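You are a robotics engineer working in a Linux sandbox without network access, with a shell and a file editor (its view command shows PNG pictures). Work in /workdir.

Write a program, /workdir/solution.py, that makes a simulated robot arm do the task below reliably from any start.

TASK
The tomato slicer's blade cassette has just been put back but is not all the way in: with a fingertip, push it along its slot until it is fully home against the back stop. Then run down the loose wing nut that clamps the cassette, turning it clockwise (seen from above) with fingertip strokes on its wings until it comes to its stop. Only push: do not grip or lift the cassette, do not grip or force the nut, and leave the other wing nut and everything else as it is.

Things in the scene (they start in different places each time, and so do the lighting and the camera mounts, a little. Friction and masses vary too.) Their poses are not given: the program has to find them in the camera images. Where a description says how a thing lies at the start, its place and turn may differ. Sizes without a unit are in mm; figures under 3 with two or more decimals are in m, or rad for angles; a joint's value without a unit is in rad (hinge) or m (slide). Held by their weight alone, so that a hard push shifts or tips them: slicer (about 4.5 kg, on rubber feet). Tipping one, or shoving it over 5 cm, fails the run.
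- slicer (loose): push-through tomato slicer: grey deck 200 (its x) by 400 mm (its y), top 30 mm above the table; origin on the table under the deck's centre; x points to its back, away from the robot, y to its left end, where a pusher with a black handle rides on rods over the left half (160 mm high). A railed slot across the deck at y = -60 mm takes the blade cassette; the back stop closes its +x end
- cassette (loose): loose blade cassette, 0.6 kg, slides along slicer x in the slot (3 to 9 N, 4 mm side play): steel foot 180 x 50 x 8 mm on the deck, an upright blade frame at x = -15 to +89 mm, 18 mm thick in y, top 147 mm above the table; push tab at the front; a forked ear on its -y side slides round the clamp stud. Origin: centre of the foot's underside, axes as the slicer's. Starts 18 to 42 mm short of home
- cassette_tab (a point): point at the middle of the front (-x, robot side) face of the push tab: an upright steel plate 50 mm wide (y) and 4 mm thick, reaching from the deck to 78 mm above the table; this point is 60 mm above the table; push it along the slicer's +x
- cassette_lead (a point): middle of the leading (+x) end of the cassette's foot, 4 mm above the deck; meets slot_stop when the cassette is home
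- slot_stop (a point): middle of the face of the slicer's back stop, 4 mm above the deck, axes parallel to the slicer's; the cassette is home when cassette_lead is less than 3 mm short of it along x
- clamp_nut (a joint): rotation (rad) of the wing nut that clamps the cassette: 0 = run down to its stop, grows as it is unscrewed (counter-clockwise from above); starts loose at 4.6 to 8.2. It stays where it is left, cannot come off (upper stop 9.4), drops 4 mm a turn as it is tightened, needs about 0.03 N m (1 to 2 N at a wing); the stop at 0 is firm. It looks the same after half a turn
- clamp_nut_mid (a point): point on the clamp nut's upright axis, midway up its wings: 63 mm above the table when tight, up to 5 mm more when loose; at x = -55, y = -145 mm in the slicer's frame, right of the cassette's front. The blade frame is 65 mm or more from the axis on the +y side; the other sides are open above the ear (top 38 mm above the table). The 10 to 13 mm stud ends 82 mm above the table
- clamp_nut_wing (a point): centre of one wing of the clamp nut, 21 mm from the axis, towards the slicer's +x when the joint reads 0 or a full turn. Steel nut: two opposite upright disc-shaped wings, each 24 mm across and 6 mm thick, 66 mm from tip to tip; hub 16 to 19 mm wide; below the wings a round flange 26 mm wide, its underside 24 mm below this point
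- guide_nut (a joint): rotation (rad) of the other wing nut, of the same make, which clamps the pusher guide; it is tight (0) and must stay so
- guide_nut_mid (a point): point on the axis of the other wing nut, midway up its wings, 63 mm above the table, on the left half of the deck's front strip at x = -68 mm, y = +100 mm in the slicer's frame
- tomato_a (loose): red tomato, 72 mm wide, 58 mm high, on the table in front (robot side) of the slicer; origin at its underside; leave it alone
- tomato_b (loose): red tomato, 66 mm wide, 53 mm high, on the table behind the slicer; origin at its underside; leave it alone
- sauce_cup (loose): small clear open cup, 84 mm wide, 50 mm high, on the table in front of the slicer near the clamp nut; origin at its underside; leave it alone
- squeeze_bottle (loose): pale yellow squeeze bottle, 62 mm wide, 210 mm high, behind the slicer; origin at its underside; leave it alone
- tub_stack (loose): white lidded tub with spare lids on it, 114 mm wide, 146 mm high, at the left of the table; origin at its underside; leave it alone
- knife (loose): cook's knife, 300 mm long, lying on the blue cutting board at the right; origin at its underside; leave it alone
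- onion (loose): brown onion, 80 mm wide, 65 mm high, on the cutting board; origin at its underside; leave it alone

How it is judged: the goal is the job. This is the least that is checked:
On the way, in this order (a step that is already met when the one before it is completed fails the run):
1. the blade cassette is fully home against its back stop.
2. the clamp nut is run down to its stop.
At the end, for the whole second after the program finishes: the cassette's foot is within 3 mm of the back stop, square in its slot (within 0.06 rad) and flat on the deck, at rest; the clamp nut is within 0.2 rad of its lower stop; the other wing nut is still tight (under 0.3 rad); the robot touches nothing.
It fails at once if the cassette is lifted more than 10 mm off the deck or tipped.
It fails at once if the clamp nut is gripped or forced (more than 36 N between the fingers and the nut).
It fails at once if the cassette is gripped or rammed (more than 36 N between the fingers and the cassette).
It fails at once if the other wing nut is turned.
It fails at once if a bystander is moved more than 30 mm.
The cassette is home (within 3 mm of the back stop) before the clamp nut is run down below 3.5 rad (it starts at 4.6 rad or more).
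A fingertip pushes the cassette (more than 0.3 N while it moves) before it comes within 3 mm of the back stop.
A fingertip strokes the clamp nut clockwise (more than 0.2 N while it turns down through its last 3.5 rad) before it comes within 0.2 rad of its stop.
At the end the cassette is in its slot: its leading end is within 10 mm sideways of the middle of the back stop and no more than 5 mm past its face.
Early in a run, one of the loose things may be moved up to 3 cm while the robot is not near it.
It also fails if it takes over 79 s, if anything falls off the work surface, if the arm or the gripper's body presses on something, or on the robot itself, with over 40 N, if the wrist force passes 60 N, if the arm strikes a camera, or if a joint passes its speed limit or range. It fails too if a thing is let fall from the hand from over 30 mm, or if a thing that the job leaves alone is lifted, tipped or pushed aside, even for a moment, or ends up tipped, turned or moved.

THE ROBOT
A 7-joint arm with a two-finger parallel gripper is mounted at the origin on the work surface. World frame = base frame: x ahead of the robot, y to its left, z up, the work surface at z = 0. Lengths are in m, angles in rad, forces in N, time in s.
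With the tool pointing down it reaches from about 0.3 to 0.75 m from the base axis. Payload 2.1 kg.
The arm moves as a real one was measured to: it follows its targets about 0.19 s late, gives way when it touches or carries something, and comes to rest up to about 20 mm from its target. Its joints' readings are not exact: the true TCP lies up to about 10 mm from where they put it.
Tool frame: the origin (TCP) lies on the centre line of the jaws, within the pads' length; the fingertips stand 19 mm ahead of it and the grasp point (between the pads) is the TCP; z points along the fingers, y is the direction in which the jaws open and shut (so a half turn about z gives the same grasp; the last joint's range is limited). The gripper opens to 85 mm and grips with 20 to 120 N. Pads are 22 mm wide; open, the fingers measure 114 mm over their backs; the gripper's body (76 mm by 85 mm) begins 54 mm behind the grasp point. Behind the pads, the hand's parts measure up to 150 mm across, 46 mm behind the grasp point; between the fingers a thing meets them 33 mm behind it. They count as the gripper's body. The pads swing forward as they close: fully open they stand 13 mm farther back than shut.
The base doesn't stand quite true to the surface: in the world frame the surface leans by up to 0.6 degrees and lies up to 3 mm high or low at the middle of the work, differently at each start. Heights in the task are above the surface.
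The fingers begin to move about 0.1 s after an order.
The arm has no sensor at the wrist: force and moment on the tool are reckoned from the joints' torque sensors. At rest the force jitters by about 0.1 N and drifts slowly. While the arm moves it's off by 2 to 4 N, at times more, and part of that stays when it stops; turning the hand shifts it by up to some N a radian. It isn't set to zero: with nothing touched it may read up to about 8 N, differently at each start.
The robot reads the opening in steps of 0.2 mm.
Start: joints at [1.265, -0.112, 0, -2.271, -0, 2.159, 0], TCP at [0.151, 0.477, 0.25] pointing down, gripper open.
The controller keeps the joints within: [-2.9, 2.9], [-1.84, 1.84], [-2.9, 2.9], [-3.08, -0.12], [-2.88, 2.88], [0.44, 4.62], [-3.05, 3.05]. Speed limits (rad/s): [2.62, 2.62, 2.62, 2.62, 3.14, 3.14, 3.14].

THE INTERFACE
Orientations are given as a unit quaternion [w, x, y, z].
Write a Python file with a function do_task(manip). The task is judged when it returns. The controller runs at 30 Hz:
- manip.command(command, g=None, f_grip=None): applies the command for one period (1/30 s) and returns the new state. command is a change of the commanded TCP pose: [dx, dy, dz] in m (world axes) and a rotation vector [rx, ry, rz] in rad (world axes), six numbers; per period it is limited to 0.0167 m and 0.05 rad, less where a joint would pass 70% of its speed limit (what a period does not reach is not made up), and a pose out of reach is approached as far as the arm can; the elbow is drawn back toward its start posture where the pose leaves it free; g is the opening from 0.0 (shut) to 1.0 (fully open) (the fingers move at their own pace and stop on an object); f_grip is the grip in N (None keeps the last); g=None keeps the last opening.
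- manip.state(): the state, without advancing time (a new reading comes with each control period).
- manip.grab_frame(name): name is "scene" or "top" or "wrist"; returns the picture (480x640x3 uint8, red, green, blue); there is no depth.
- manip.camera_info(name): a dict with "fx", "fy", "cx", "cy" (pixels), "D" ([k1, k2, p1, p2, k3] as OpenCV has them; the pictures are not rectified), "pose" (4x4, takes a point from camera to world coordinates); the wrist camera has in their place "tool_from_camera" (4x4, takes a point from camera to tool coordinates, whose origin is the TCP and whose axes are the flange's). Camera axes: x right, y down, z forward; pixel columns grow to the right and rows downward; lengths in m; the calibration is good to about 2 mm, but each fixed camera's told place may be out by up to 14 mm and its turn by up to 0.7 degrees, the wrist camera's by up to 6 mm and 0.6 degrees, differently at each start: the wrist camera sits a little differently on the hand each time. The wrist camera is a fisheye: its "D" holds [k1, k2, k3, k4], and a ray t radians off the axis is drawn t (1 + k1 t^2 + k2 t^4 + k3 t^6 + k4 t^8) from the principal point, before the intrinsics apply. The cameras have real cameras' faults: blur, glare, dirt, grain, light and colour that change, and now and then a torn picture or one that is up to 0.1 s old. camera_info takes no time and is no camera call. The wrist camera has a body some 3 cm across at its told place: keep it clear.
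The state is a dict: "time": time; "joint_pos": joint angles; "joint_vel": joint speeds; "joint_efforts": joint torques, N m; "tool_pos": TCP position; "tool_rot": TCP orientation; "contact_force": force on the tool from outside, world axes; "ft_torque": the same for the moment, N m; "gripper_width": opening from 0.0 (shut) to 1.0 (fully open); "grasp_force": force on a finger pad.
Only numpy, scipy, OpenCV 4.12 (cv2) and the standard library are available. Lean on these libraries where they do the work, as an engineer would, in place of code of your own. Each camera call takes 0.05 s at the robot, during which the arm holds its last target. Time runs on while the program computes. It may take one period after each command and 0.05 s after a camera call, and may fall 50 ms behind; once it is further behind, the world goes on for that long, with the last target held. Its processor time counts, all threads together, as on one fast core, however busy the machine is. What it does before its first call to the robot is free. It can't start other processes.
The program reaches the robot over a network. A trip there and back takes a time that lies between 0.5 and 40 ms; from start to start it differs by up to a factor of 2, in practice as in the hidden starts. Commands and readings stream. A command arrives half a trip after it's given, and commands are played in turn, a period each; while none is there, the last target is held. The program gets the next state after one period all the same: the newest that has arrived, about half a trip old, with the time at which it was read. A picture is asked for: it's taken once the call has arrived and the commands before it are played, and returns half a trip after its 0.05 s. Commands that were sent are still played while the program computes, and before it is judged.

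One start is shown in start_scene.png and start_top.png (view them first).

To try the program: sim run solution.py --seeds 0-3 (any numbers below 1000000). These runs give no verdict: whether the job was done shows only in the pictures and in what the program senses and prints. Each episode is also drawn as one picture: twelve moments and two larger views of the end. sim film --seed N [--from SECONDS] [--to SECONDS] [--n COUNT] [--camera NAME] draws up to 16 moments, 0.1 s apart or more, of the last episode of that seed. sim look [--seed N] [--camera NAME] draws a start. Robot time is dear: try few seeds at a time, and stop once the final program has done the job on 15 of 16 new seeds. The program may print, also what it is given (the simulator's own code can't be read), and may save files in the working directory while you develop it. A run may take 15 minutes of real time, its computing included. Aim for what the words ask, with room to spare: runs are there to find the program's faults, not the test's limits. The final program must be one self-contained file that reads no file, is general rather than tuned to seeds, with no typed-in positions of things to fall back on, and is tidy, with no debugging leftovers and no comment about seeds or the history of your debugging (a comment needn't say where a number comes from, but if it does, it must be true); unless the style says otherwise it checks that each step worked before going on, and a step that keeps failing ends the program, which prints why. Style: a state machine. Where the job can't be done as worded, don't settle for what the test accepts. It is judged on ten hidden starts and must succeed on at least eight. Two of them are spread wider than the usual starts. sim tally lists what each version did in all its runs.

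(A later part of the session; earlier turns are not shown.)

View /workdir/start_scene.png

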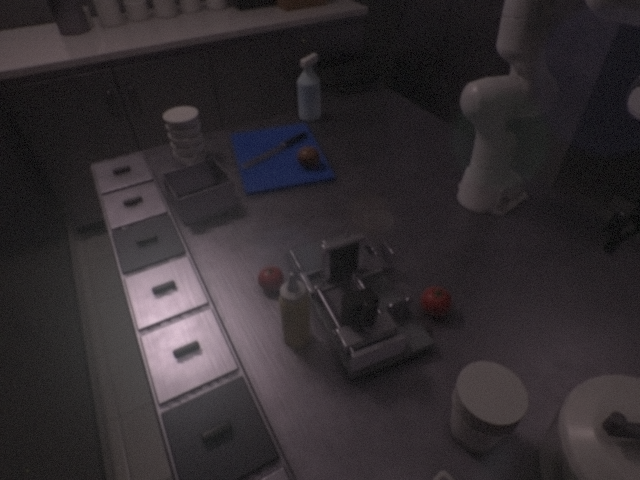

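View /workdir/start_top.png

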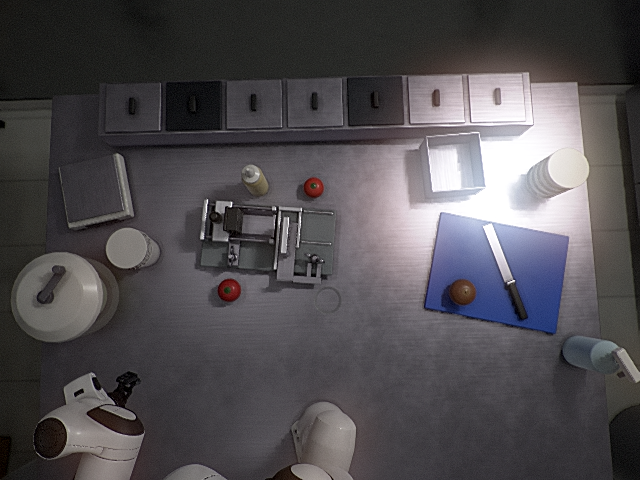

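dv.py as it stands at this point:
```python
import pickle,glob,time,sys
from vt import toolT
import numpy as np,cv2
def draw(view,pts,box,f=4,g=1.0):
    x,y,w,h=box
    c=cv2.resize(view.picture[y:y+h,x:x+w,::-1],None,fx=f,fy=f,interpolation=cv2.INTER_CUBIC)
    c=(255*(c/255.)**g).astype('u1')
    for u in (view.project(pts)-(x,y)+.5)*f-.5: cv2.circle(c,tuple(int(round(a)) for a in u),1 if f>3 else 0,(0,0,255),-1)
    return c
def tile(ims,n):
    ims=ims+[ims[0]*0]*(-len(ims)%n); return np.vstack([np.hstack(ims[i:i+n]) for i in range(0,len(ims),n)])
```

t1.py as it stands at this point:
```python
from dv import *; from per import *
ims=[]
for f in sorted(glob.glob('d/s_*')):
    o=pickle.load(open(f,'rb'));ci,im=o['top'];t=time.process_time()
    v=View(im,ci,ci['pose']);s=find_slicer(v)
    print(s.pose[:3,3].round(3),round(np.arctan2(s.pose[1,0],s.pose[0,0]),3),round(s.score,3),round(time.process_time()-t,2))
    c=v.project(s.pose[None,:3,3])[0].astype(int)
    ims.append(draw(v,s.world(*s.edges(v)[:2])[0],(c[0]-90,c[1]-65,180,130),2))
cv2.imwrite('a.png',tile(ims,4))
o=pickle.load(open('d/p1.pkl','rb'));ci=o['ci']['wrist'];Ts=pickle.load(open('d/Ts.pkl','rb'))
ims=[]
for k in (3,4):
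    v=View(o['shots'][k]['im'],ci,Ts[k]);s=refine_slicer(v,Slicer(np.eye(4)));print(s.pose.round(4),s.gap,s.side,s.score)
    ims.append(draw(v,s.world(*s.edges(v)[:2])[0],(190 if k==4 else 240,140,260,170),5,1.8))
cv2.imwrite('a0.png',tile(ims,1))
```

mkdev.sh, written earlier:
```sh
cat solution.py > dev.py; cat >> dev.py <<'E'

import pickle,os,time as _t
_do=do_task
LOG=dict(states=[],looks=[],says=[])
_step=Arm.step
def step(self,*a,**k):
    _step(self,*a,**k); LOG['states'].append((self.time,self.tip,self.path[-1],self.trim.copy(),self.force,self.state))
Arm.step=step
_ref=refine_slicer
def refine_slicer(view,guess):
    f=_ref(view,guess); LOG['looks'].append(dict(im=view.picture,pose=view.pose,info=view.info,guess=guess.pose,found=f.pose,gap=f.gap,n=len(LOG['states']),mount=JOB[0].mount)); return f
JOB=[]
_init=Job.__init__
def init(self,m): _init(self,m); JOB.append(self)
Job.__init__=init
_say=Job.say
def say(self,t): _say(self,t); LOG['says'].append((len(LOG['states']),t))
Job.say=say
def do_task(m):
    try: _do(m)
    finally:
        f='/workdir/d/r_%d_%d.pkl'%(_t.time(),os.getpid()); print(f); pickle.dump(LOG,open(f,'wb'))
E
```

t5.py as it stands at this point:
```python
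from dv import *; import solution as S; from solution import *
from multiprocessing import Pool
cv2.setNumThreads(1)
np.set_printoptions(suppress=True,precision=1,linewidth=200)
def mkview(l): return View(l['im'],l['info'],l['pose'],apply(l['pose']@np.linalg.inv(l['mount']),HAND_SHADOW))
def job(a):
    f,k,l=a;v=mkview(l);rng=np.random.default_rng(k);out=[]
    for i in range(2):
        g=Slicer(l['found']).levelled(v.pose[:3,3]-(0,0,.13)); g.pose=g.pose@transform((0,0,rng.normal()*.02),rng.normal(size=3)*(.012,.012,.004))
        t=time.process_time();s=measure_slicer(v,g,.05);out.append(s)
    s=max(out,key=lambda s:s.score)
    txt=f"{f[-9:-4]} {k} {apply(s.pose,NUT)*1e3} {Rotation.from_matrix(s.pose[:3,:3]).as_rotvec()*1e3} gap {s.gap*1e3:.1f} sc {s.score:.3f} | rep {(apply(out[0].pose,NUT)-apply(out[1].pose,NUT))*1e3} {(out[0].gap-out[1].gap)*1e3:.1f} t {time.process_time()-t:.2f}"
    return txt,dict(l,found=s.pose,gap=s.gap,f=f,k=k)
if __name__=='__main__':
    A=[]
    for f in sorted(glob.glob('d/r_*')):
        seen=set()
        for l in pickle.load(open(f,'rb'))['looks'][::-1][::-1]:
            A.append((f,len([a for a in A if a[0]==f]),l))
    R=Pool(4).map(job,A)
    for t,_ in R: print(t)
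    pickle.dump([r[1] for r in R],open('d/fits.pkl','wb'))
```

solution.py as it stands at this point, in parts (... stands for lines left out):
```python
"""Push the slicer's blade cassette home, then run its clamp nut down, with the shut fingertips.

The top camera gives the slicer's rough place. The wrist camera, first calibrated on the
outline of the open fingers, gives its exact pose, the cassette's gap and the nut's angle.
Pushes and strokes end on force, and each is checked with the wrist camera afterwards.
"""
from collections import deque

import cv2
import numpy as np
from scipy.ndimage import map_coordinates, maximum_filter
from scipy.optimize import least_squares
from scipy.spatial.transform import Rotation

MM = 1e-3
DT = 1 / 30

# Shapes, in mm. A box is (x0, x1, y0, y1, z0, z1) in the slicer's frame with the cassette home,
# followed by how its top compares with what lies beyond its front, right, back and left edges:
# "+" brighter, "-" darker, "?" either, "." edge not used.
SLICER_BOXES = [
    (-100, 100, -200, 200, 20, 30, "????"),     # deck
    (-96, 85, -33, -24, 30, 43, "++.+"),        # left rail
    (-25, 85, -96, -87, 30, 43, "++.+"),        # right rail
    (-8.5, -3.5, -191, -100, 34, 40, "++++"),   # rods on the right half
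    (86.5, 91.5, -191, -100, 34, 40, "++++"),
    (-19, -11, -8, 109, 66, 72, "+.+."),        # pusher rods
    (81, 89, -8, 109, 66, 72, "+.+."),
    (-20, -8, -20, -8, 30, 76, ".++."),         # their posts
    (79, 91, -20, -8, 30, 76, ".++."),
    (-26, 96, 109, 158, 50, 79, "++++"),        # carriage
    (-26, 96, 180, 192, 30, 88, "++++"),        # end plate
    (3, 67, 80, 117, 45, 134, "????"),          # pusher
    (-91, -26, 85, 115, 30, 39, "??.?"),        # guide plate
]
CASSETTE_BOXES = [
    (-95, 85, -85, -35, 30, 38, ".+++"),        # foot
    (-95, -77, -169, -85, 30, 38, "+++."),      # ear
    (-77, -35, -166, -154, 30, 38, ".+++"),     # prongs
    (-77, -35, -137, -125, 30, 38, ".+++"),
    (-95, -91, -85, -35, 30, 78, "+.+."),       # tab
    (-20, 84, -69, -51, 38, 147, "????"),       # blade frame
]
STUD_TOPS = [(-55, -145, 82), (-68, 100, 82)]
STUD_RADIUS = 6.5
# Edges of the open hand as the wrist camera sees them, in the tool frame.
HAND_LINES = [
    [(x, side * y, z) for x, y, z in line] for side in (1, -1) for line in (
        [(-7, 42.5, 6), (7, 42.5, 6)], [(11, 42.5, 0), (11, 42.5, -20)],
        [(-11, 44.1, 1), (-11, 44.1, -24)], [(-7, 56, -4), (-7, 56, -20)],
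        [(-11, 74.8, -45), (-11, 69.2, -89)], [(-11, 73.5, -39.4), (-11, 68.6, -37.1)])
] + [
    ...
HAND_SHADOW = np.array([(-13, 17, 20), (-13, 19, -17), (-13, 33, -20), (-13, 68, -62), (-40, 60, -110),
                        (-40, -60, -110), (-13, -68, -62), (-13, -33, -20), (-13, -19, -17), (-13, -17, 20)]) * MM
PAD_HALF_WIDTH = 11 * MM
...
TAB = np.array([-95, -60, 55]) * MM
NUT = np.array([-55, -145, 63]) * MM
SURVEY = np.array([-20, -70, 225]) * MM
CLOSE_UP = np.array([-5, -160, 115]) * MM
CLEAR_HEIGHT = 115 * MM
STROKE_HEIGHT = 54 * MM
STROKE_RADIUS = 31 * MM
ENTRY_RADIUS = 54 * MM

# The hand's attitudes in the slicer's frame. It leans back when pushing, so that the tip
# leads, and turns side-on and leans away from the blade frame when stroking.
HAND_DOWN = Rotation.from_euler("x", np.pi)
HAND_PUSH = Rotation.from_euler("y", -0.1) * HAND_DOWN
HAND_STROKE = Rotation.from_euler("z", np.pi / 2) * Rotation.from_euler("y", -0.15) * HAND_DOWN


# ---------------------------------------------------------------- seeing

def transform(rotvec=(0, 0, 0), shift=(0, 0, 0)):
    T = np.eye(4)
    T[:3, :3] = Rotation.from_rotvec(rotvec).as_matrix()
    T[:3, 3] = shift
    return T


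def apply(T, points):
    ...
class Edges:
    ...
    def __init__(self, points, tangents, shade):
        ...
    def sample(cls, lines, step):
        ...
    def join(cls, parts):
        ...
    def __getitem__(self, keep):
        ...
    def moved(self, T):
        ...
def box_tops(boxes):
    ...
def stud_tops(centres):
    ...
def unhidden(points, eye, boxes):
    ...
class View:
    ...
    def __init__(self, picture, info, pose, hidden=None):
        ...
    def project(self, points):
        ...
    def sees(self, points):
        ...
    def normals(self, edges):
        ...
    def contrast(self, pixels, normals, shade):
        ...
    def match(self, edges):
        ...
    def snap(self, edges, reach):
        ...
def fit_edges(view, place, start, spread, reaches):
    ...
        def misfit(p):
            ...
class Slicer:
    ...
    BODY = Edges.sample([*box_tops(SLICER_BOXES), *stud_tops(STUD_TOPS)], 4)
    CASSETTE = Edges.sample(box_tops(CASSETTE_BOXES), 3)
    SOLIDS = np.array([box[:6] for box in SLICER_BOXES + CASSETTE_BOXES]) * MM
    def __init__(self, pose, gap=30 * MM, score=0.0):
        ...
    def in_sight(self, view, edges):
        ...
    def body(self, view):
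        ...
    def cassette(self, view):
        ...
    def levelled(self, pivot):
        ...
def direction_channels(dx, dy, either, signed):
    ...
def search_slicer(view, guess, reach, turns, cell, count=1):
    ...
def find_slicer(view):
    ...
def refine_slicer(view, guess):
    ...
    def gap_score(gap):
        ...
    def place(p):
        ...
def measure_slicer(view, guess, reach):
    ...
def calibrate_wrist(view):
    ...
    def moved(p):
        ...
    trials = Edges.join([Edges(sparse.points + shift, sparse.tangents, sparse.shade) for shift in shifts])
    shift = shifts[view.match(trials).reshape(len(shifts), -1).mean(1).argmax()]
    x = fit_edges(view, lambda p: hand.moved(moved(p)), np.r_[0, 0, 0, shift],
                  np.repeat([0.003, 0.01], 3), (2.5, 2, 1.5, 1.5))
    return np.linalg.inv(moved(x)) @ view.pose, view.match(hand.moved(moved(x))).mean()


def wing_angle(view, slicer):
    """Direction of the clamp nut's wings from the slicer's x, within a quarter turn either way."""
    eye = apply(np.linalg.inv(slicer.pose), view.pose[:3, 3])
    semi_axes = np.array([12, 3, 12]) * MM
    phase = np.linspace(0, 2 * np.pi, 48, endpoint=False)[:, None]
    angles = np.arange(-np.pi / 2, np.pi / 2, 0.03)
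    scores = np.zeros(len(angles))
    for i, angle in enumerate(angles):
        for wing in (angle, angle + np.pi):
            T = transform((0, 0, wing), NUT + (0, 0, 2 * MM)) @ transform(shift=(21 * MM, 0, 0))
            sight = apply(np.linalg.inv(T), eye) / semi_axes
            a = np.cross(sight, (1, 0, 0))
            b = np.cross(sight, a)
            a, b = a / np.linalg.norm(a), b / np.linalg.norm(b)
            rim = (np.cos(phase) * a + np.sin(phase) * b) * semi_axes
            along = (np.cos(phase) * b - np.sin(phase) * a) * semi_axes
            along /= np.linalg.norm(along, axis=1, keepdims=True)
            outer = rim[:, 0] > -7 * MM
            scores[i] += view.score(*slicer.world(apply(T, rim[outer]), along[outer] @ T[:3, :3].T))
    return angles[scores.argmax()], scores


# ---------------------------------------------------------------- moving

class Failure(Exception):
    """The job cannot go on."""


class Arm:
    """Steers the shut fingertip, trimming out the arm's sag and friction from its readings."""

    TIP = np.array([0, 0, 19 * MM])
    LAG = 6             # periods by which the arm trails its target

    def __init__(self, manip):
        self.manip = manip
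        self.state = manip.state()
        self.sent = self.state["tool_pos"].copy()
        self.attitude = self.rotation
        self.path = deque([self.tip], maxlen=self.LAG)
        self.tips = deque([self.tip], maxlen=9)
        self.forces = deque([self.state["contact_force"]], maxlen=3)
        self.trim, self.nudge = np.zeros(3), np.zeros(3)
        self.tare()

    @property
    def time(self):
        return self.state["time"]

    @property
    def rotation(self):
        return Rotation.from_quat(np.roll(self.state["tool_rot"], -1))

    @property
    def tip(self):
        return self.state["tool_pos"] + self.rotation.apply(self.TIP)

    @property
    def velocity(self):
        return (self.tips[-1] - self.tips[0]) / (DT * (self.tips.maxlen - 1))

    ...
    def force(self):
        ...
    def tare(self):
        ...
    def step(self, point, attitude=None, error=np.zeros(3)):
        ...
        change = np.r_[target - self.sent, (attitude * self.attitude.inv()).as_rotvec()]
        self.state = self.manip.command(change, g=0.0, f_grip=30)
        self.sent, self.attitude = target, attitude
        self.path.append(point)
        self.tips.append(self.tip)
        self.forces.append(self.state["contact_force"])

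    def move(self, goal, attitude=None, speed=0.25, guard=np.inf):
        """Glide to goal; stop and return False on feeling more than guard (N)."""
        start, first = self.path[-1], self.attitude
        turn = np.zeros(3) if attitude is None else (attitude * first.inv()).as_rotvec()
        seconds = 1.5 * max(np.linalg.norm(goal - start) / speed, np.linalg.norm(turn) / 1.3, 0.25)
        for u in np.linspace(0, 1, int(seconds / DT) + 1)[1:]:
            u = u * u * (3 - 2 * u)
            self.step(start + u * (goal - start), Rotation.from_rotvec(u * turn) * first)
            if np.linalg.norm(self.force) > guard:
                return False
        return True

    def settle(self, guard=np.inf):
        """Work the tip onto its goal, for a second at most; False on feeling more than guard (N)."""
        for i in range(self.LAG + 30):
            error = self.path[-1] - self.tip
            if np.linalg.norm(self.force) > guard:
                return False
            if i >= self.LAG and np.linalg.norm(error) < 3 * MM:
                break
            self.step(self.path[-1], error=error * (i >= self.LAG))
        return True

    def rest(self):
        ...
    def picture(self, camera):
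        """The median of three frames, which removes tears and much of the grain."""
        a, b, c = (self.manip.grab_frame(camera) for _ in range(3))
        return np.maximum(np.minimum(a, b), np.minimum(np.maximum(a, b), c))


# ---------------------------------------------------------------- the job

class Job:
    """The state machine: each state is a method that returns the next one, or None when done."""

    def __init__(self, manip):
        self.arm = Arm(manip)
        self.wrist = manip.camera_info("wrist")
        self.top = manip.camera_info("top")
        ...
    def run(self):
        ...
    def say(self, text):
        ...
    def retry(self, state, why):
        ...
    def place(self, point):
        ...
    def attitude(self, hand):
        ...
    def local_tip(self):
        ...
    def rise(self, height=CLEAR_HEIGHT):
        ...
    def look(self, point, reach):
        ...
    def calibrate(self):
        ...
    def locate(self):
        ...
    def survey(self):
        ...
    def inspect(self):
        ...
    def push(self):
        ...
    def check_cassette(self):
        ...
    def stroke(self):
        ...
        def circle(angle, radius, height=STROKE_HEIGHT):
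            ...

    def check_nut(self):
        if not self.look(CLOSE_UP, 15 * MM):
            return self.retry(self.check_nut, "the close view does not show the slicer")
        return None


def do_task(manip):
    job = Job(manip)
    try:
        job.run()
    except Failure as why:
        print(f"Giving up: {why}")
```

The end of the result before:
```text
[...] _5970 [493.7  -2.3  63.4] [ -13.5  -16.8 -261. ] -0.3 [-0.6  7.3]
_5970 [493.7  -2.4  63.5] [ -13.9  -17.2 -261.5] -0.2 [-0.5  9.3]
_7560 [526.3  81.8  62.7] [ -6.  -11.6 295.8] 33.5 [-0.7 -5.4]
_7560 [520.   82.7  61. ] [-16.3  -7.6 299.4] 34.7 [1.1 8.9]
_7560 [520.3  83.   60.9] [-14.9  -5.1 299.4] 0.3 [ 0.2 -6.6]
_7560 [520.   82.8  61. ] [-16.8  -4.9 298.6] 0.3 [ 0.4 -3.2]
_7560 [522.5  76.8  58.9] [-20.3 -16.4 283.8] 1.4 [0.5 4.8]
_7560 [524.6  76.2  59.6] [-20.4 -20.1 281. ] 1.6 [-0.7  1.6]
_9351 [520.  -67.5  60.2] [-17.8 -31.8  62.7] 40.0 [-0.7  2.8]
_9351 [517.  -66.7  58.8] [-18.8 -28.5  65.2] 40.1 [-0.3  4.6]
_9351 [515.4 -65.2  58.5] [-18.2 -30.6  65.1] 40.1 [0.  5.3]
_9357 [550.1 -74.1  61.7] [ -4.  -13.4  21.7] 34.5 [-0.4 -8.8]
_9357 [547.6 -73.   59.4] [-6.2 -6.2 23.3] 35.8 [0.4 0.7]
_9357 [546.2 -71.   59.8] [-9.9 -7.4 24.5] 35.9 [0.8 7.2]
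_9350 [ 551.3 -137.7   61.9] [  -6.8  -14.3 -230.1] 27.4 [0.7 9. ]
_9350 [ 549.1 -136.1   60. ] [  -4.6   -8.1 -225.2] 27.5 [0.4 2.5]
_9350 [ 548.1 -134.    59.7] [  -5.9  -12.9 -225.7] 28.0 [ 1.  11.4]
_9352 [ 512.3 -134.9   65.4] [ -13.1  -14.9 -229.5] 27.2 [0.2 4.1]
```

```bash
cd /workdir; python3 - <<'E'
s=open('solution.py').read()
def rep(a,b,new):
    global s
    i=s.index(a);j=s.index(b,i);s=s[:i]+new+s[j:]
rep('SLICER_BOXES = [','# Edges of the open','''SLICER_BOXES = [
    (-100, 100, -200, 200, 20, 30, "????"),         # deck
    (-96, 85, -32.5, -24.5, 30, 43, "++.+"),        # left rail
    (-25, 85, -95.5, -87.5, 30, 43, "++.+"),        # right rail
    (-8, -3.5, -191, -100, 34, 40, "++++"),         # rods on the right half
    (86.5, 91.5, -191, -100, 34, 40, "+.++"),
    (-17.5, -12.5, -8, 109, 66, 71.5, "+.+."),      # pusher rods
    (81.5, 87, -8, 109, 66, 71, "+.+."),
    (-20, -8, -20, -8, 30, 76, ".++."),             # their posts
    (79, 91, -20, -8, 30, 76, ".++."),
    (-26, 96, 109, 158, 50, 79, "++.+"),            # carriage
    (-26, 96, 180, 192, 30, 86, "++.+"),            # end plate
    (2, 68, 79, 117.5, 45, 135, "?+-?"),            # pusher
    (-91, -26, 84, 116, 30, 38, "?+.."),            # guide plate
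]
CASSETTE_BOXES = [
    (-95, 85, -85, -35, 30, 38, ".+++"),            # foot
    (-95, -76.5, -169, -85, 30, 38, "+++."),        # ear
    (-77, -35, -166.5, -154, 30, 38, ".+++"),       # prongs
    (-77, -35, -137, -125, 30, 38, ".+++"),
    (-95, -92, -85, -35, 30, 78, "?.+."),           # tab
    (-19.5, 84, -69, -51, 38, 147, "++++"),         # blade frame
]
STUD_TOPS = [(-55, -145, 82), (-68, 100, 82)]
STUD_RADIUS = 6.3
''')
rep('def wing_angle','# ------------------------------------------','''def wing_angle(view, slicer):
    """Direction of the clamp nut's wings from the slicer's x, within a quarter turn either way.

    Seen from above, a wing is a ridge along a radius, so the picture's slope there runs round the axis.
    """
    angles = np.linspace(-np.pi / 2, 3 * np.pi / 2, 240, endpoint=False)
    radius, side = (grid.ravel() for grid in np.mgrid[15:32:1.0, -3:3.1:0.75])
    height = np.sqrt(12 ** 2 - (radius - 21) ** 2)
    ridge = Edges(np.c_[radius, side, height] * MM, np.tile([1.0, 0, 0], (len(side), 1)), 0 * side)
    ridges = Edges.join([ridge.moved(slicer.pose @ transform((0, 0, angle), NUT)) for angle in angles])
    pixels, normals = view.normals(ridges)
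    strength = view.contrast(pixels, normals, ridges.shade)[0]

    # Edges of the ear and the deck that run the same way would pass for a wing.
    others, other_normals = view.normals(Edges.join([slicer.body(view), slicer.cassette(view)]).moved(slicer.pose))
    distance, nearest = KDTree(others).query(pixels)
    clear = (distance > 2.5) | (np.abs((normals * other_normals[nearest]).sum(1)) < 0.8)
    strength, clear = (a.reshape(2, len(angles) // 2, -1).sum((0, 2)) for a in (strength * clear, clear))
    scores = gaussian_filter1d(strength / clear, 1.5, mode="wrap")
    return angles[scores.argmax()], scores


''')
s=s.replace('import map_coordinates, maximum_filter','import gaussian_filter1d, map_coordinates, maximum_filter').replace('from scipy.spatial.transform','from scipy.spatial import KDTree\nfrom scipy.spatial.transform')
open('solution.py','w').write(s)
E
cat > t7.py <<'E'
from t5 import *
F=pickle.load(open('d/fits.pkl','rb'));ims=[]
for l in F:
    eye=apply(np.linalg.inv(l['found']),l['pose'][:3,3])
    if eye[2]>.28 : continue
    v=mkview(l);s=Slicer(l['found'],l['gap']);a,sc=wing_angle(v,s)
    P=np.array([NUT+(r*np.cos(a)*MM,r*np.sin(a)*MM,np.sqrt(max(0,144-(abs(r)-21)**2))*MM) for r in(-33,-28,-21,-14,14,21,28,33)]+[NUT+(0,0,.019)])
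    c=v.project(apply(s.pose,NUT[None]))[0].astype(int);im=draw(v,apply(s.pose,P),(c[0]-38,c[1]-38,76,76),4)
    cv2.polylines(im,[np.c_[np.arange(120)*2.5,280-sc*150].astype('i4')],False,(0,255,255));cv2.putText(im,f'{a:.2f} {sc.max():.2f}',(3,15),0,.5,(0,255,0));ims.append(im)
cv2.imwrite('a.png',tile(ims[-30:],5))
E
export OMP_NUM_THREADS=1 OPENBLAS_NUM_THREADS=1; python3 t5.py | cut -c1-130 | head -12; python3 t7.py
```

View /workdir/a.png

```text
_5970 0 [498.3  -7.4  63.7] [  -3.9  -25.7 -264.6] gap 21.7 sc 0.488 | rep [-0.  0. -0.] -0.0 t 0.42
_5970 1 [493.   -2.9  63.4] [ -17.3  -16.5 -263.2] gap 22.5 sc 0.456 | rep [-0.  0. -0.] 0.0 t 0.39
_5970 2 [493.4  -2.4  63.5] [ -15.3  -17.5 -263. ] gap 0.0 sc 0.458 | rep [ 0. -0. -0.] 0.0 t 0.40
_5970 3 [493.7  -2.2  63.6] [ -14.   -16.7 -261.1] gap -0.2 sc 0.461 | rep [-0.  0. -0.] -0.0 t 0.40
_5970 4 [493.7  -2.2  63.7] [ -15.   -17.1 -261.3] gap -0.1 sc 0.467 | rep [-0.  0. -0.] 0.0 t 0.39
_7560 0 [526.2  81.9  62.8] [ -7.   -9.7 295.3] gap 33.2 sc 0.523 | rep [-0.  0.  0.] -0.0 t 0.42
_7560 1 [520.   82.8  61.4] [-18.7  -5.7 299.5] gap 34.6 sc 0.502 | rep [-0. -0. -0.] -0.0 t 0.41
_7560 2 [520.4  83.1  61. ] [-15.9  -3.1 299.6] gap 0.6 sc 0.507 | rep [ 0. -0. -0.] -0.0 t 0.41
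_7560 3 [519.9  82.9  61.2] [-18.1  -4.9 298.5] gap 0.5 sc 0.484 | rep [ 0.  0. -0.] -0.0 t 0.41
_7560 4 [522.4  76.7  58.6] [-18.7 -15.6 284.3] gap 1.4 sc 0.430 | rep [-0. -0.  0.] 0.0 t 0.44
_7560 5 [524.5  76.1  59. ] [-17.  -18.1 280.7] gap 1.1 sc 0.460 | rep [ 0. -0. -0.] 0.0 t 0.46
_9351 0 [520.  -67.4  60.1] [-18.8 -30.2  62.5] gap 40.2 sc 0.531 | rep [ 0. -0. -0.] 0.0 t 0.42
```

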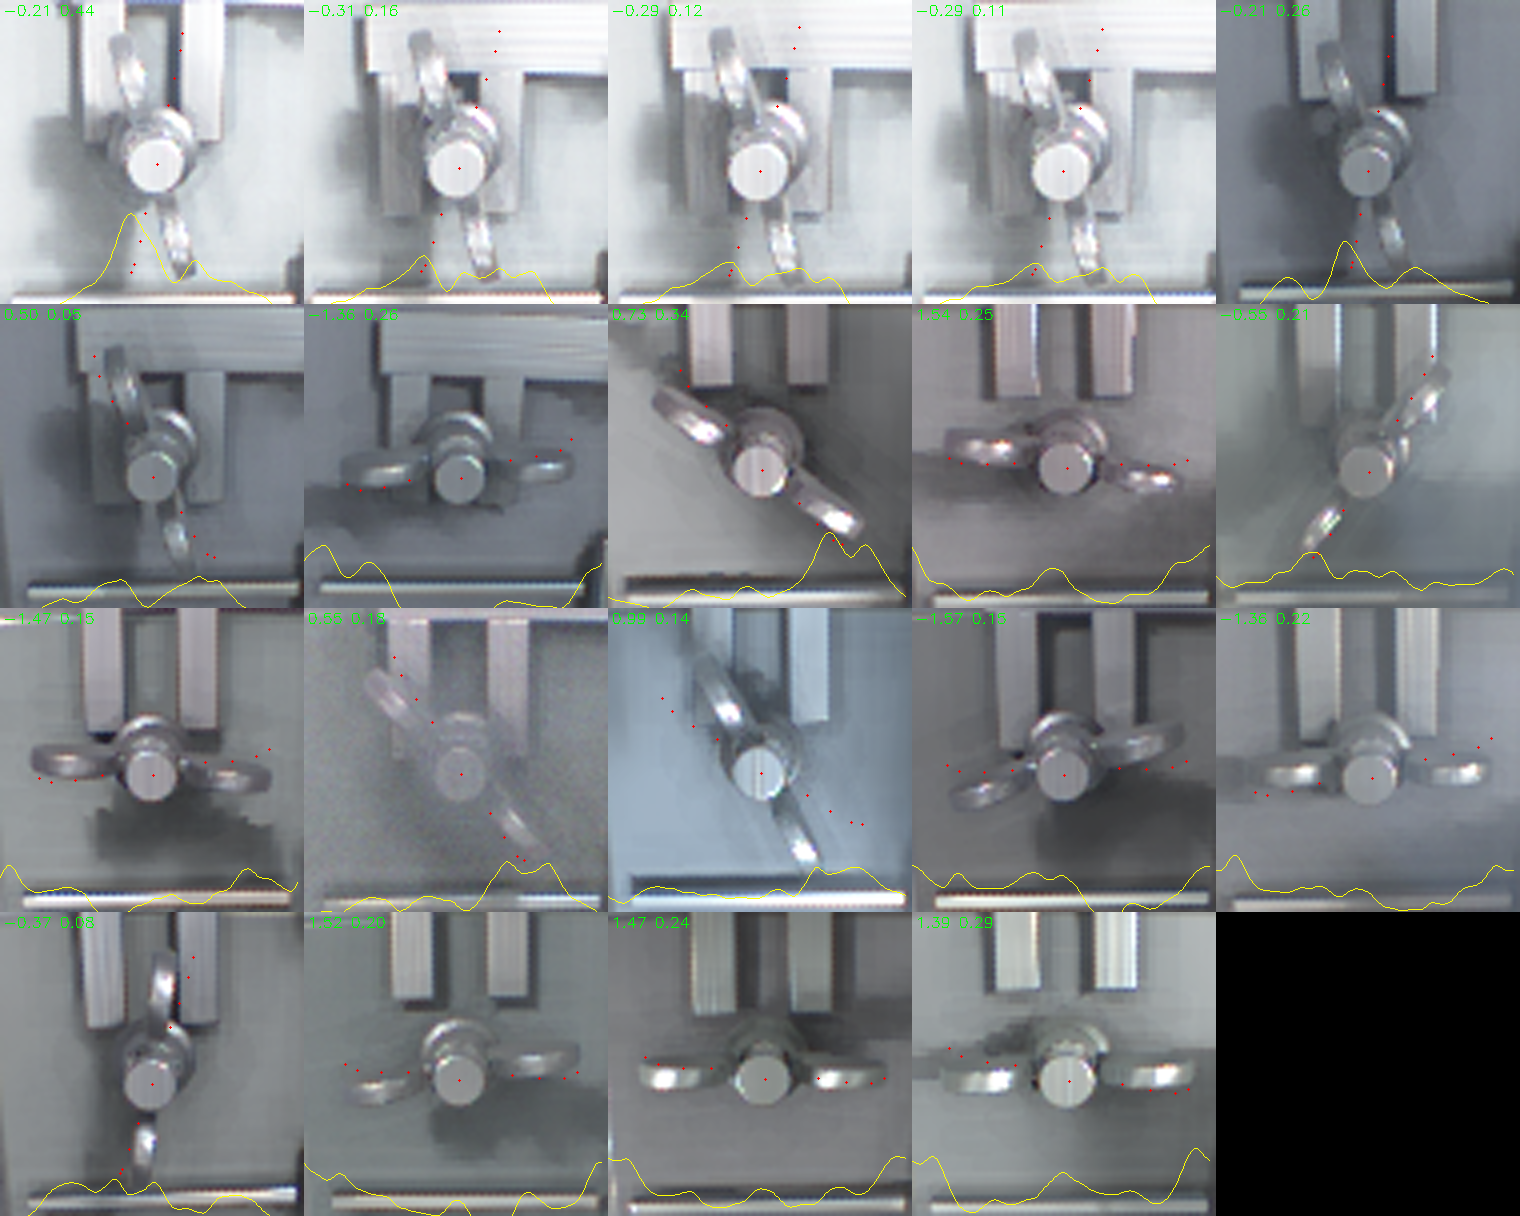

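```bash
cd /workdir; python3 - <<'E'
s=open('solution.py').read()
def rep(a,b,new):
    global s
    i=s.index(a);j=s.index(b,i);s=s[:i]+new+s[j:]
rep('def wing_angle','# ------------------------------------------','''def wing_angle(view, slicer):
    """Direction of the clamp nut's wings from the slicer's x, within a quarter turn either way.

    Seen from above, the crest of each wing is a highlight, brighter than its flanks and its ends.
    """
    angles = np.linspace(-np.pi / 2, 3 * np.pi / 2, 240, endpoint=False)

    def brightness(radii, sides):
        radius, side = (grid.ravel() for grid in np.meshgrid(radii, sides))
        patch = np.c_[radius, side, 2 + np.sqrt(12 ** 2 - (radius - 21) ** 2)] * MM
        points = np.vstack([apply(transform((0, 0, angle), NUT), patch) for angle in angles])
        pixels = view.project(apply(slicer.pose, points))
        return map_coordinates(view.grey, pixels.T[::-1], order=1).reshape(len(angles), -1).mean(1)

    middle = np.arange(18, 25)
    crest = brightness(middle, (-1, 0, 1))
    flanks = [brightness(middle, (sign * 3.5, sign * 4.5)) for sign in (1, -1)]
    ends = [brightness(radii, (-1, 0, 1)) for radii in ((13, 14, 15), (28, 29, 30))]
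    rise = np.array([crest - other for other in flanks + ends])
    scores = (rise / (np.abs(rise) + 15)).reshape(8, -1).mean(0)
    scores = gaussian_filter1d(scores, 1.5, mode="wrap")
    return angles[scores.argmax()], scores


''')
s=s.replace('from scipy.spatial import KDTree\n','')
open('solution.py','w').write(s)
E
sed -i 's/280-sc\*150/240-sc*100/' t7.py; python3 t7.py
```

View /workdir/a.png

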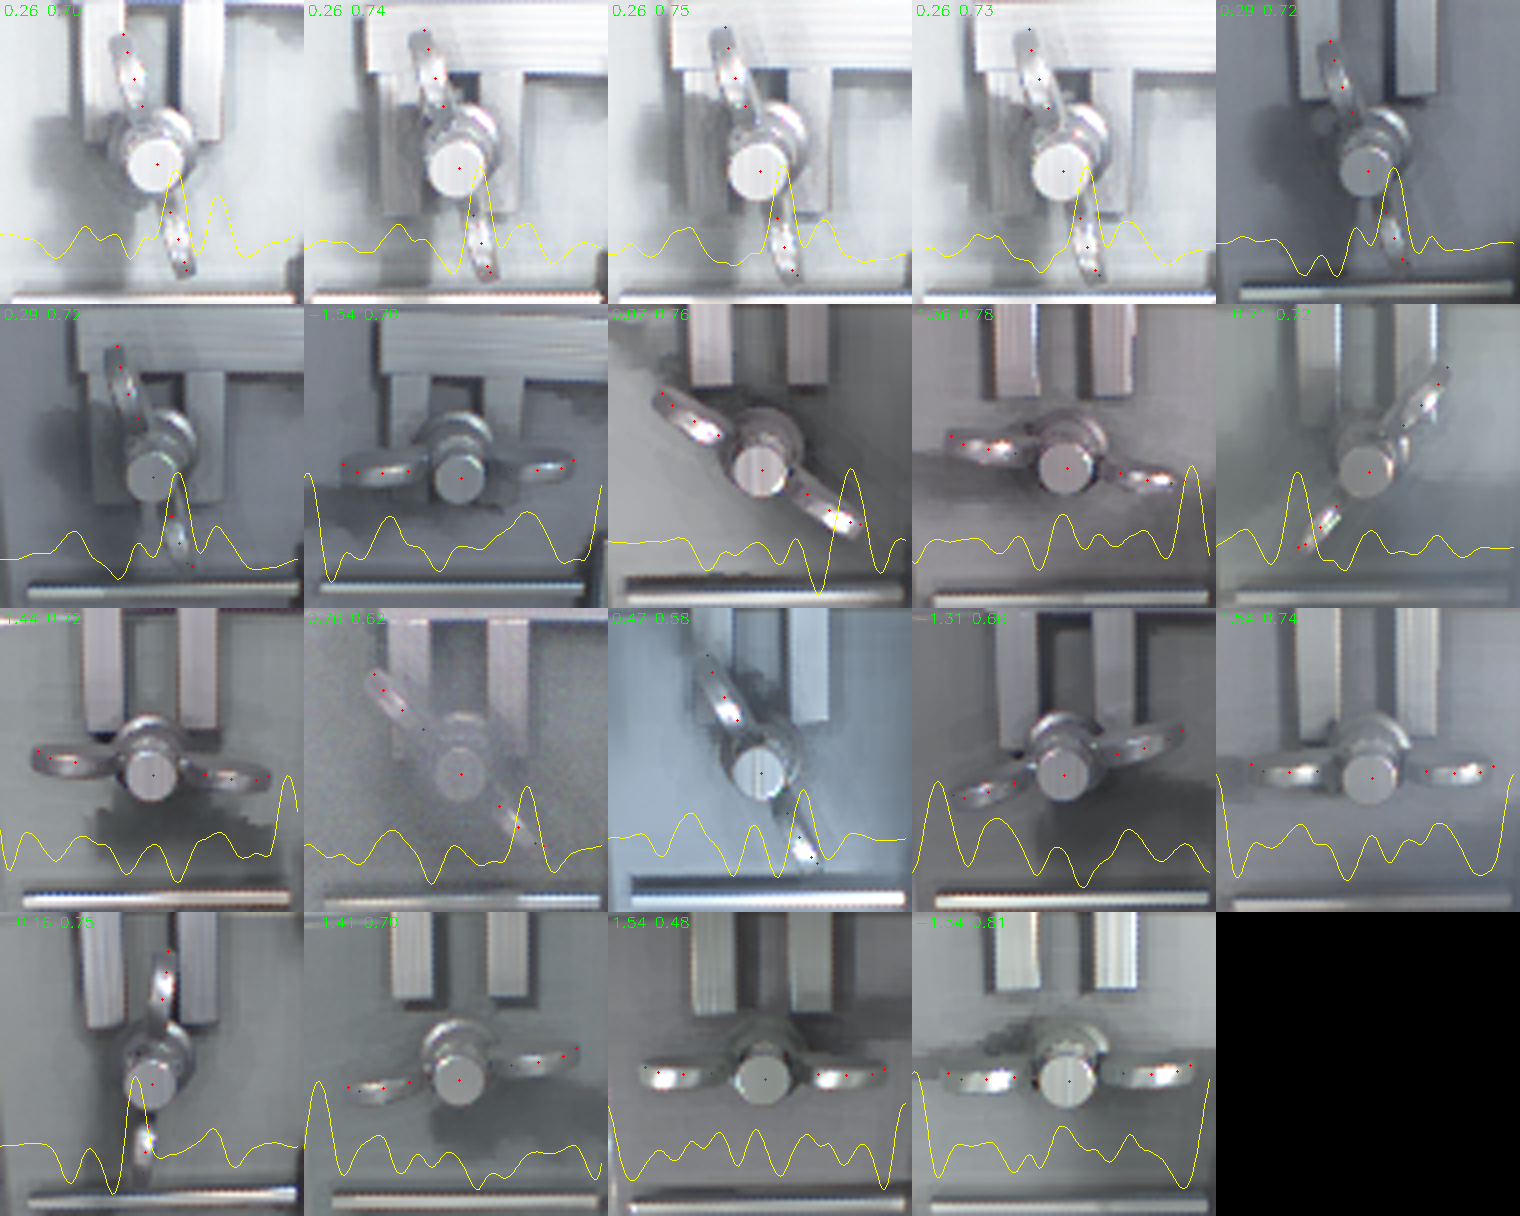

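```bash
cd /workdir; python3 - <<'E'
s=open('solution.py').read()
def rep(a,b,new):
    global s
    i=s.index(a);j=s.index(b,i);s=s[:i]+new+s[j:]
s=s.replace('''    scores = gaussian_filter1d(scores, 1.5, mode="wrap")
    return angles[scores.argmax()], scores''','''    return angles[gaussian_filter1d(scores, 1.5, mode="wrap").argmax()]''')
s=s.replace('''ENTRY_RADIUS = 54 * MM
''','''ENTRY_RADIUS = 54 * MM

# Forces (N), tolerances and the time (s) after which no more is attempted.
TOUCH_FORCE = 10
HOME_FORCE = 11
NUT_STOP_FORCE = 7
MOST_FORCE = 19
HOME_TOLERANCE = 2 * MM
WING_TOLERANCE = 0.13
LEAST_TURN = 4.0
DEADLINE = 66
''')
rep('class Job:','def do_task','''class Job:
    """The state machine: each state is a method that returns the next one, or None when done."""

    def __init__(self, manip):
        self.arm = Arm(manip)
        self.wrist = manip.camera_info("wrist")
        self.top = manip.camera_info("top")
        self.mount = self.slicer = self.wings = None
        self.turned, self.stop_felt = 0.0, False
        self.failures = Counter()

    def run(self):
        state = self.calibrate
        while state is not None:
            if self.arm.time > DEADLINE and state != self.check_nut:
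                raise Failure("out of time")
            state = state()

    def say(self, text):
        print(f"{self.arm.time:5.1f} s: {text}")

    def retry(self, state, why):
        self.say(why)
        self.failures[why] += 1
        if self.failures[why] >= 3:
            raise Failure(why)
        return state

    def place(self, point):
        return apply(self.slicer.pose, np.asarray(point))

    def local(self, point):
        return apply(np.linalg.inv(self.slicer.pose), point)

    def attitude(self, hand):
        return Rotation.from_matrix(self.slicer.pose[:3, :3]) * hand

    def rise(self):
        self.arm.move(self.place((*self.local(self.arm.goal)[:2], CLEAR_HEIGHT)), speed=0.15)
        self.arm.rest()

    def lower(self, point, hand):
        """Bring the fingertip straight down to point; rise again and return False if it touches anything."""
        arm = self.arm
        arm.move(self.place((*point[:2], CLEAR_HEIGHT)), self.attitude(hand))
        arm.rest()
        arm.tare()
        if arm.move(self.place(point), speed=0.07, guard=TOUCH_FORCE) and arm.settle(guard=TOUCH_FORCE):
            arm.tare()
            return True
        self.rise()
        return False

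    def look(self, point, reach):
        """Measure the slicer from point, searching within reach of where it is thought to be."""
        arm = self.arm
        arm.move(self.place(point), self.attitude(HAND_DOWN), speed=0.35)
        arm.rest()
        tool = transform(arm.rotation.as_rotvec(), arm.state["tool_pos"])
        view = View(arm.picture("wrist"), self.wrist, tool @ self.mount, apply(tool, HAND_SHADOW))
        found = measure_slicer(view, self.slicer, reach)
        if found.score < 0.25:
            return False
        self.slicer, self.wings = found.levelled(arm.tip), wing_angle(view, found)
        self.say(f"slicer match {found.score:.2f}, cassette gap {found.gap / MM:.1f} mm, wings at {self.wings:.2f} rad")
        return True

    # The states, in their usual order.

    def calibrate(self):
        view = View(self.arm.picture("wrist"), self.wrist, self.wrist["tool_from_camera"])
        self.mount, score = calibrate_wrist(view)
        if score < 0.4:
            return self.retry(self.calibrate, "the wrist camera does not show the fingers")
        return self.locate

    def locate(self):
        self.slicer = find_slicer(View(self.arm.picture("top"), self.top, self.top["pose"]))
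        if self.slicer.score < 0.1:
            return self.retry(self.locate, "the top camera does not show the slicer")
        return self.survey

    def survey(self):
        if not self.look(SURVEY, 90 * MM):
            return self.retry(self.survey, "the wrist camera does not show the slicer")
        return self.inspect

    def inspect(self):
        if not self.look(CLOSE_UP, 40 * MM):
            return self.retry(self.survey, "the close view does not show the slicer")
        return self.push

    def push(self):
        """Push the tab along the slot until the cassette stalls at the back stop."""
        arm, ahead = self.arm, self.slicer.pose[:3, 0]
        home = TAB - (PAD_HALF_WIDTH, 0, 0)
        point = home - (self.slicer.gap + 14 * MM, 0, 0)
        if not self.lower(point, HAND_PUSH):
            return self.retry(self.inspect, "touched something on the way down to the tab")
        firm = HOME_FORCE + 3 * self.failures[NOT_HOME]
        while True:
            short, resistance = home[0] - self.local(arm.tip)[0], -arm.force @ ahead
            seated = short < 4 * MM and arm.velocity @ ahead < 2 * MM and resistance > firm
            if seated or np.linalg.norm(arm.force) > MOST_FORCE or point[0] > home[0] + 35 * MM:
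                break
            point[0] += DT * (0.025 if short > 6 * MM else 0.015)
            error = arm.path[0] - arm.tip
            arm.step(self.place(point), error=error - ahead * (error @ ahead))
        self.say(f"push ended at {resistance:.1f} N, {short / MM:.1f} mm before where home was expected")
        arm.move(arm.tip - 18 * MM * ahead, speed=0.15)
        arm.rest()
        self.rise()
        return self.check_cassette

    def check_cassette(self):
        if not self.look(CLOSE_UP, 30 * MM):
            return self.retry(self.check_cassette, "the close view does not show the slicer")
        if self.slicer.gap > HOME_TOLERANCE:
            return self.retry(self.push, NOT_HOME)
        return self.stroke

    def stroke(self):
        """Spiral in between the wings and stroke the one ahead clockwise until it will go no further."""
        arm, axes = self.arm, self.slicer.pose[:3, :3]
        centre = np.array([*NUT[:2], STROKE_HEIGHT])
        first = angle = reached = self.wings - np.pi / 2
        if not self.lower(centre + ENTRY_RADIUS * outward(first), HAND_STROKE):
            return self.retry(self.check_cassette, "touched something on the way down beside the nut")
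        radii = deque([ENTRY_RADIUS], maxlen=Arm.LAG)
        loads = deque([0.0], maxlen=75)
        self.stop_felt = False
        while first - angle < 11.5 and arm.time < DEADLINE + 4:
            offset = self.local(arm.tip) - centre
            reached += (np.arctan2(offset[1], offset[0]) - reached + np.pi) % (2 * np.pi) - np.pi

            # A target that has run well ahead of the tip goes on along the tangent, not round towards the hub.
            bearing = max(angle, reached - 0.4)
            forward = outward(bearing - np.pi / 2)
            loads.append(-arm.force @ axes @ forward)
            self.stop_felt = loads[-1] - np.median(loads) > NUT_STOP_FORCE and np.linalg.norm(arm.velocity) < 8 * MM
            if self.stop_felt or np.linalg.norm(arm.force) > MOST_FORCE or bearing - angle > 1.2:
                break
            radii.append(max(STROKE_RADIUS, radii[-1] - 0.025 * DT))
            angle -= DT * (0.7 if radii[-1] == STROKE_RADIUS else 0.2)
            point = centre + radii[-1] * (outward(bearing) + (bearing - angle) * forward)
            error = (radii[0] - np.hypot(*offset[:2])) * outward(reached) - (0, 0, offset[2])
            arm.step(self.place(point), error=axes @ error)

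        # The tip sweeps about a radian before it meets the wing.
        self.turned += max(0.0, first - reached - 1.0)
        self.say(f"stroke ended at {loads[-1]:.1f} N, nut turned about {self.turned:.1f} rad")
        arm.move(self.place(centre + (STROKE_RADIUS + 4 * MM) * outward(reached + 0.45)), speed=0.15)
        arm.rest()
        self.rise()
        return self.check_nut

    def check_nut(self):
        """At its stop the nut has resisted firmly, and its wings lie along the slicer's x."""
        if not self.look(CLOSE_UP, 30 * MM):
            return self.retry(self.check_nut, "the close view does not show the slicer")
        if not (self.stop_felt and abs(self.wings) < WING_TOLERANCE and self.turned > LEAST_TURN):
            return self.retry(self.stroke, "the nut is not at its stop")
        if self.slicer.gap > 3 * MM:
            raise Failure("the cassette has come off its back stop")
        self.say("done: the cassette is home and the nut is at its stop")
        return None


''')
s=s.replace('from collections import deque','from collections import Counter, deque')
s=s.replace('''class Failure(Exception):
    """The job cannot go on."""


''','')
s=s.replace('''class Job:''','''NOT_HOME = "the cassette is not home"


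class Failure(Exception):
    """The job cannot go on."""


def outward(angle):
    return np.array([np.cos(angle), np.sin(angle), 0.0])


class Job:''')
s=s.replace('''    @property
    def velocity''','''    @property
    def goal(self):
        return self.path[-1]

    @property
    def velocity''')
i=s.index('def move(self');s=s[:i]+s[i:].replace('self.path[-1]','self.goal')
open('solution.py','w').write(s)
m=open('mkdev.sh').read().replace('_ref=refine_slicer','_ref=measure_slicer').replace('def refine_slicer(view,guess):','def measure_slicer(view,guess,reach):').replace('_ref(view,guess)','_ref(view,guess,reach)')
open('mkdev.sh','w').write(m)
E
cat > t1.py <<'E'
from dv import *; from solution import *
for f in sorted(glob.glob('d/s_*')):
    o=pickle.load(open(f,'rb'));ci,im=o['top'];t=time.process_time()
    v=View(im,ci,ci['pose']);s=find_slicer(v);t=time.process_time()-t
    c=search_slicer(v,Slicer(transform(shift=(0.55, 0, 0))),(0.22, 0.42), np.arange(-0.9, 0.91, 0.05), 4 * MM,200)
    far=[x.score for x in c if np.linalg.norm(x.pose[:2,3]-s.pose[:2,3])>.06]
    w=o['wrist'];print(s.pose[:3,3].round(3),round(np.arctan2(s.pose[1,0],s.pose[0,0]),3),round(s.score,3),round(c[0].score,3),round(far[0],3),round(t,2),round(calibrate_wrist(View(w[1],w[0],w[0]['tool_from_camera']))[1],2))
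E
OMP_NUM_THREADS=1 python3 t1.py; sh mkdev.sh; sim run dev.py --seeds 1-2
```

```text
[0.516 0.257 0.   ] 0.265 0.379 0.198 0.094 0.48 0.81
[0.642 0.004 0.   ] -0.25 0.347 0.265 0.077 0.45 0.8
[0.558 0.08  0.   ] 0.05 0.357 0.266 0.088 0.43 0.81
[0.584 0.009 0.   ] -0.265 0.366 0.3 0.076 0.45 0.74
[0.594 0.079 0.   ] -0.015 0.391 0.286 0.094 0.46 0.75
[0.535 0.11  0.   ] -0.065 0.305 0.196 0.071 0.44 0.77
[0.593 0.083 0.   ] -0.25 0.416 0.321 0.095 0.43 0.79
[0.56  0.169 0.   ] 0.165 0.382 0.193 0.083 0.44 0.82
[0.56  0.068 0.   ] 0.165 0.37 0.255 0.081 0.42 0.75
[0.61  0.012 0.   ] -0.215 0.411 0.306 0.104 0.41 0.81
[0.549 0.126 0.   ] -0.3 0.388 0.271 0.083 0.4 0.78
[0.574 0.226 0.   ] -0.2 0.386 0.261 0.108 0.41 0.81
seed 1: ran (42.44 s, 2.27 s of it while the program computed)
  peaks (forces smoothed over 0.04 s; joint_speed as a share of its limit): {'wrist_N': 12.42, 'joint_speed': 0.48}
  printed:
      3.5 s: slicer match 0.52, cassette gap 33.3 mm, wings at 0.29 rad
      5.7 s: slicer match 0.50, cassette gap 34.5 mm, wings at 0.29 rad
     13.2 s: push ended at 11.1 N, -3.5 mm before where home was expected
     17.5 s: slicer match 0.49, cassette gap 0.6 mm, wings at 0.29 rad
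     36.0 s: stroke ended at 9.6 N, nut turned about 6.8 rad
     40.5 s: slicer match 0.49, cassette gap 0.6 mm, wings at 0.00 rad
     40.5 s: done: the cassette is home and the nut is at its stop
    /workdir/d/r_1799218232_24720.pkl
seed 2: ran (41.95 s, 2.34 s of it while the program computed)
  peaks (forces smoothed over 0.04 s; joint_speed as a share of its limit): {'wrist_N': 12.57, 'joint_speed': 0.48}
  printed:
      5.1 s: slicer match 0.50, cassette gap 27.5 mm, wings at -0.71 rad
      7.2 s: slicer match 0.55, cassette gap 28.4 mm, wings at -0.71 rad
     14.4 s: push ended at 11.1 N, -2.7 mm before where home was expected
     18.5 s: slicer match 0.52, cassette gap 0.2 mm, wings at -0.71 rad
     35.6 s: stroke ended at 9.6 N, nut turned about 5.8 rad
     40.0 s: slicer match 0.53, cassette gap 0.4 mm, wings at 0.00 rad
     40.0 s: done: the cassette is home and the nut is at its stop
    /workdir/d/r_1799218230_24721.pkl
seed 1 drawn, picture: /workdir/pics/film_30_1.png
seed 2 drawn, picture: /workdir/pics/film_30_2.png
2 run
```

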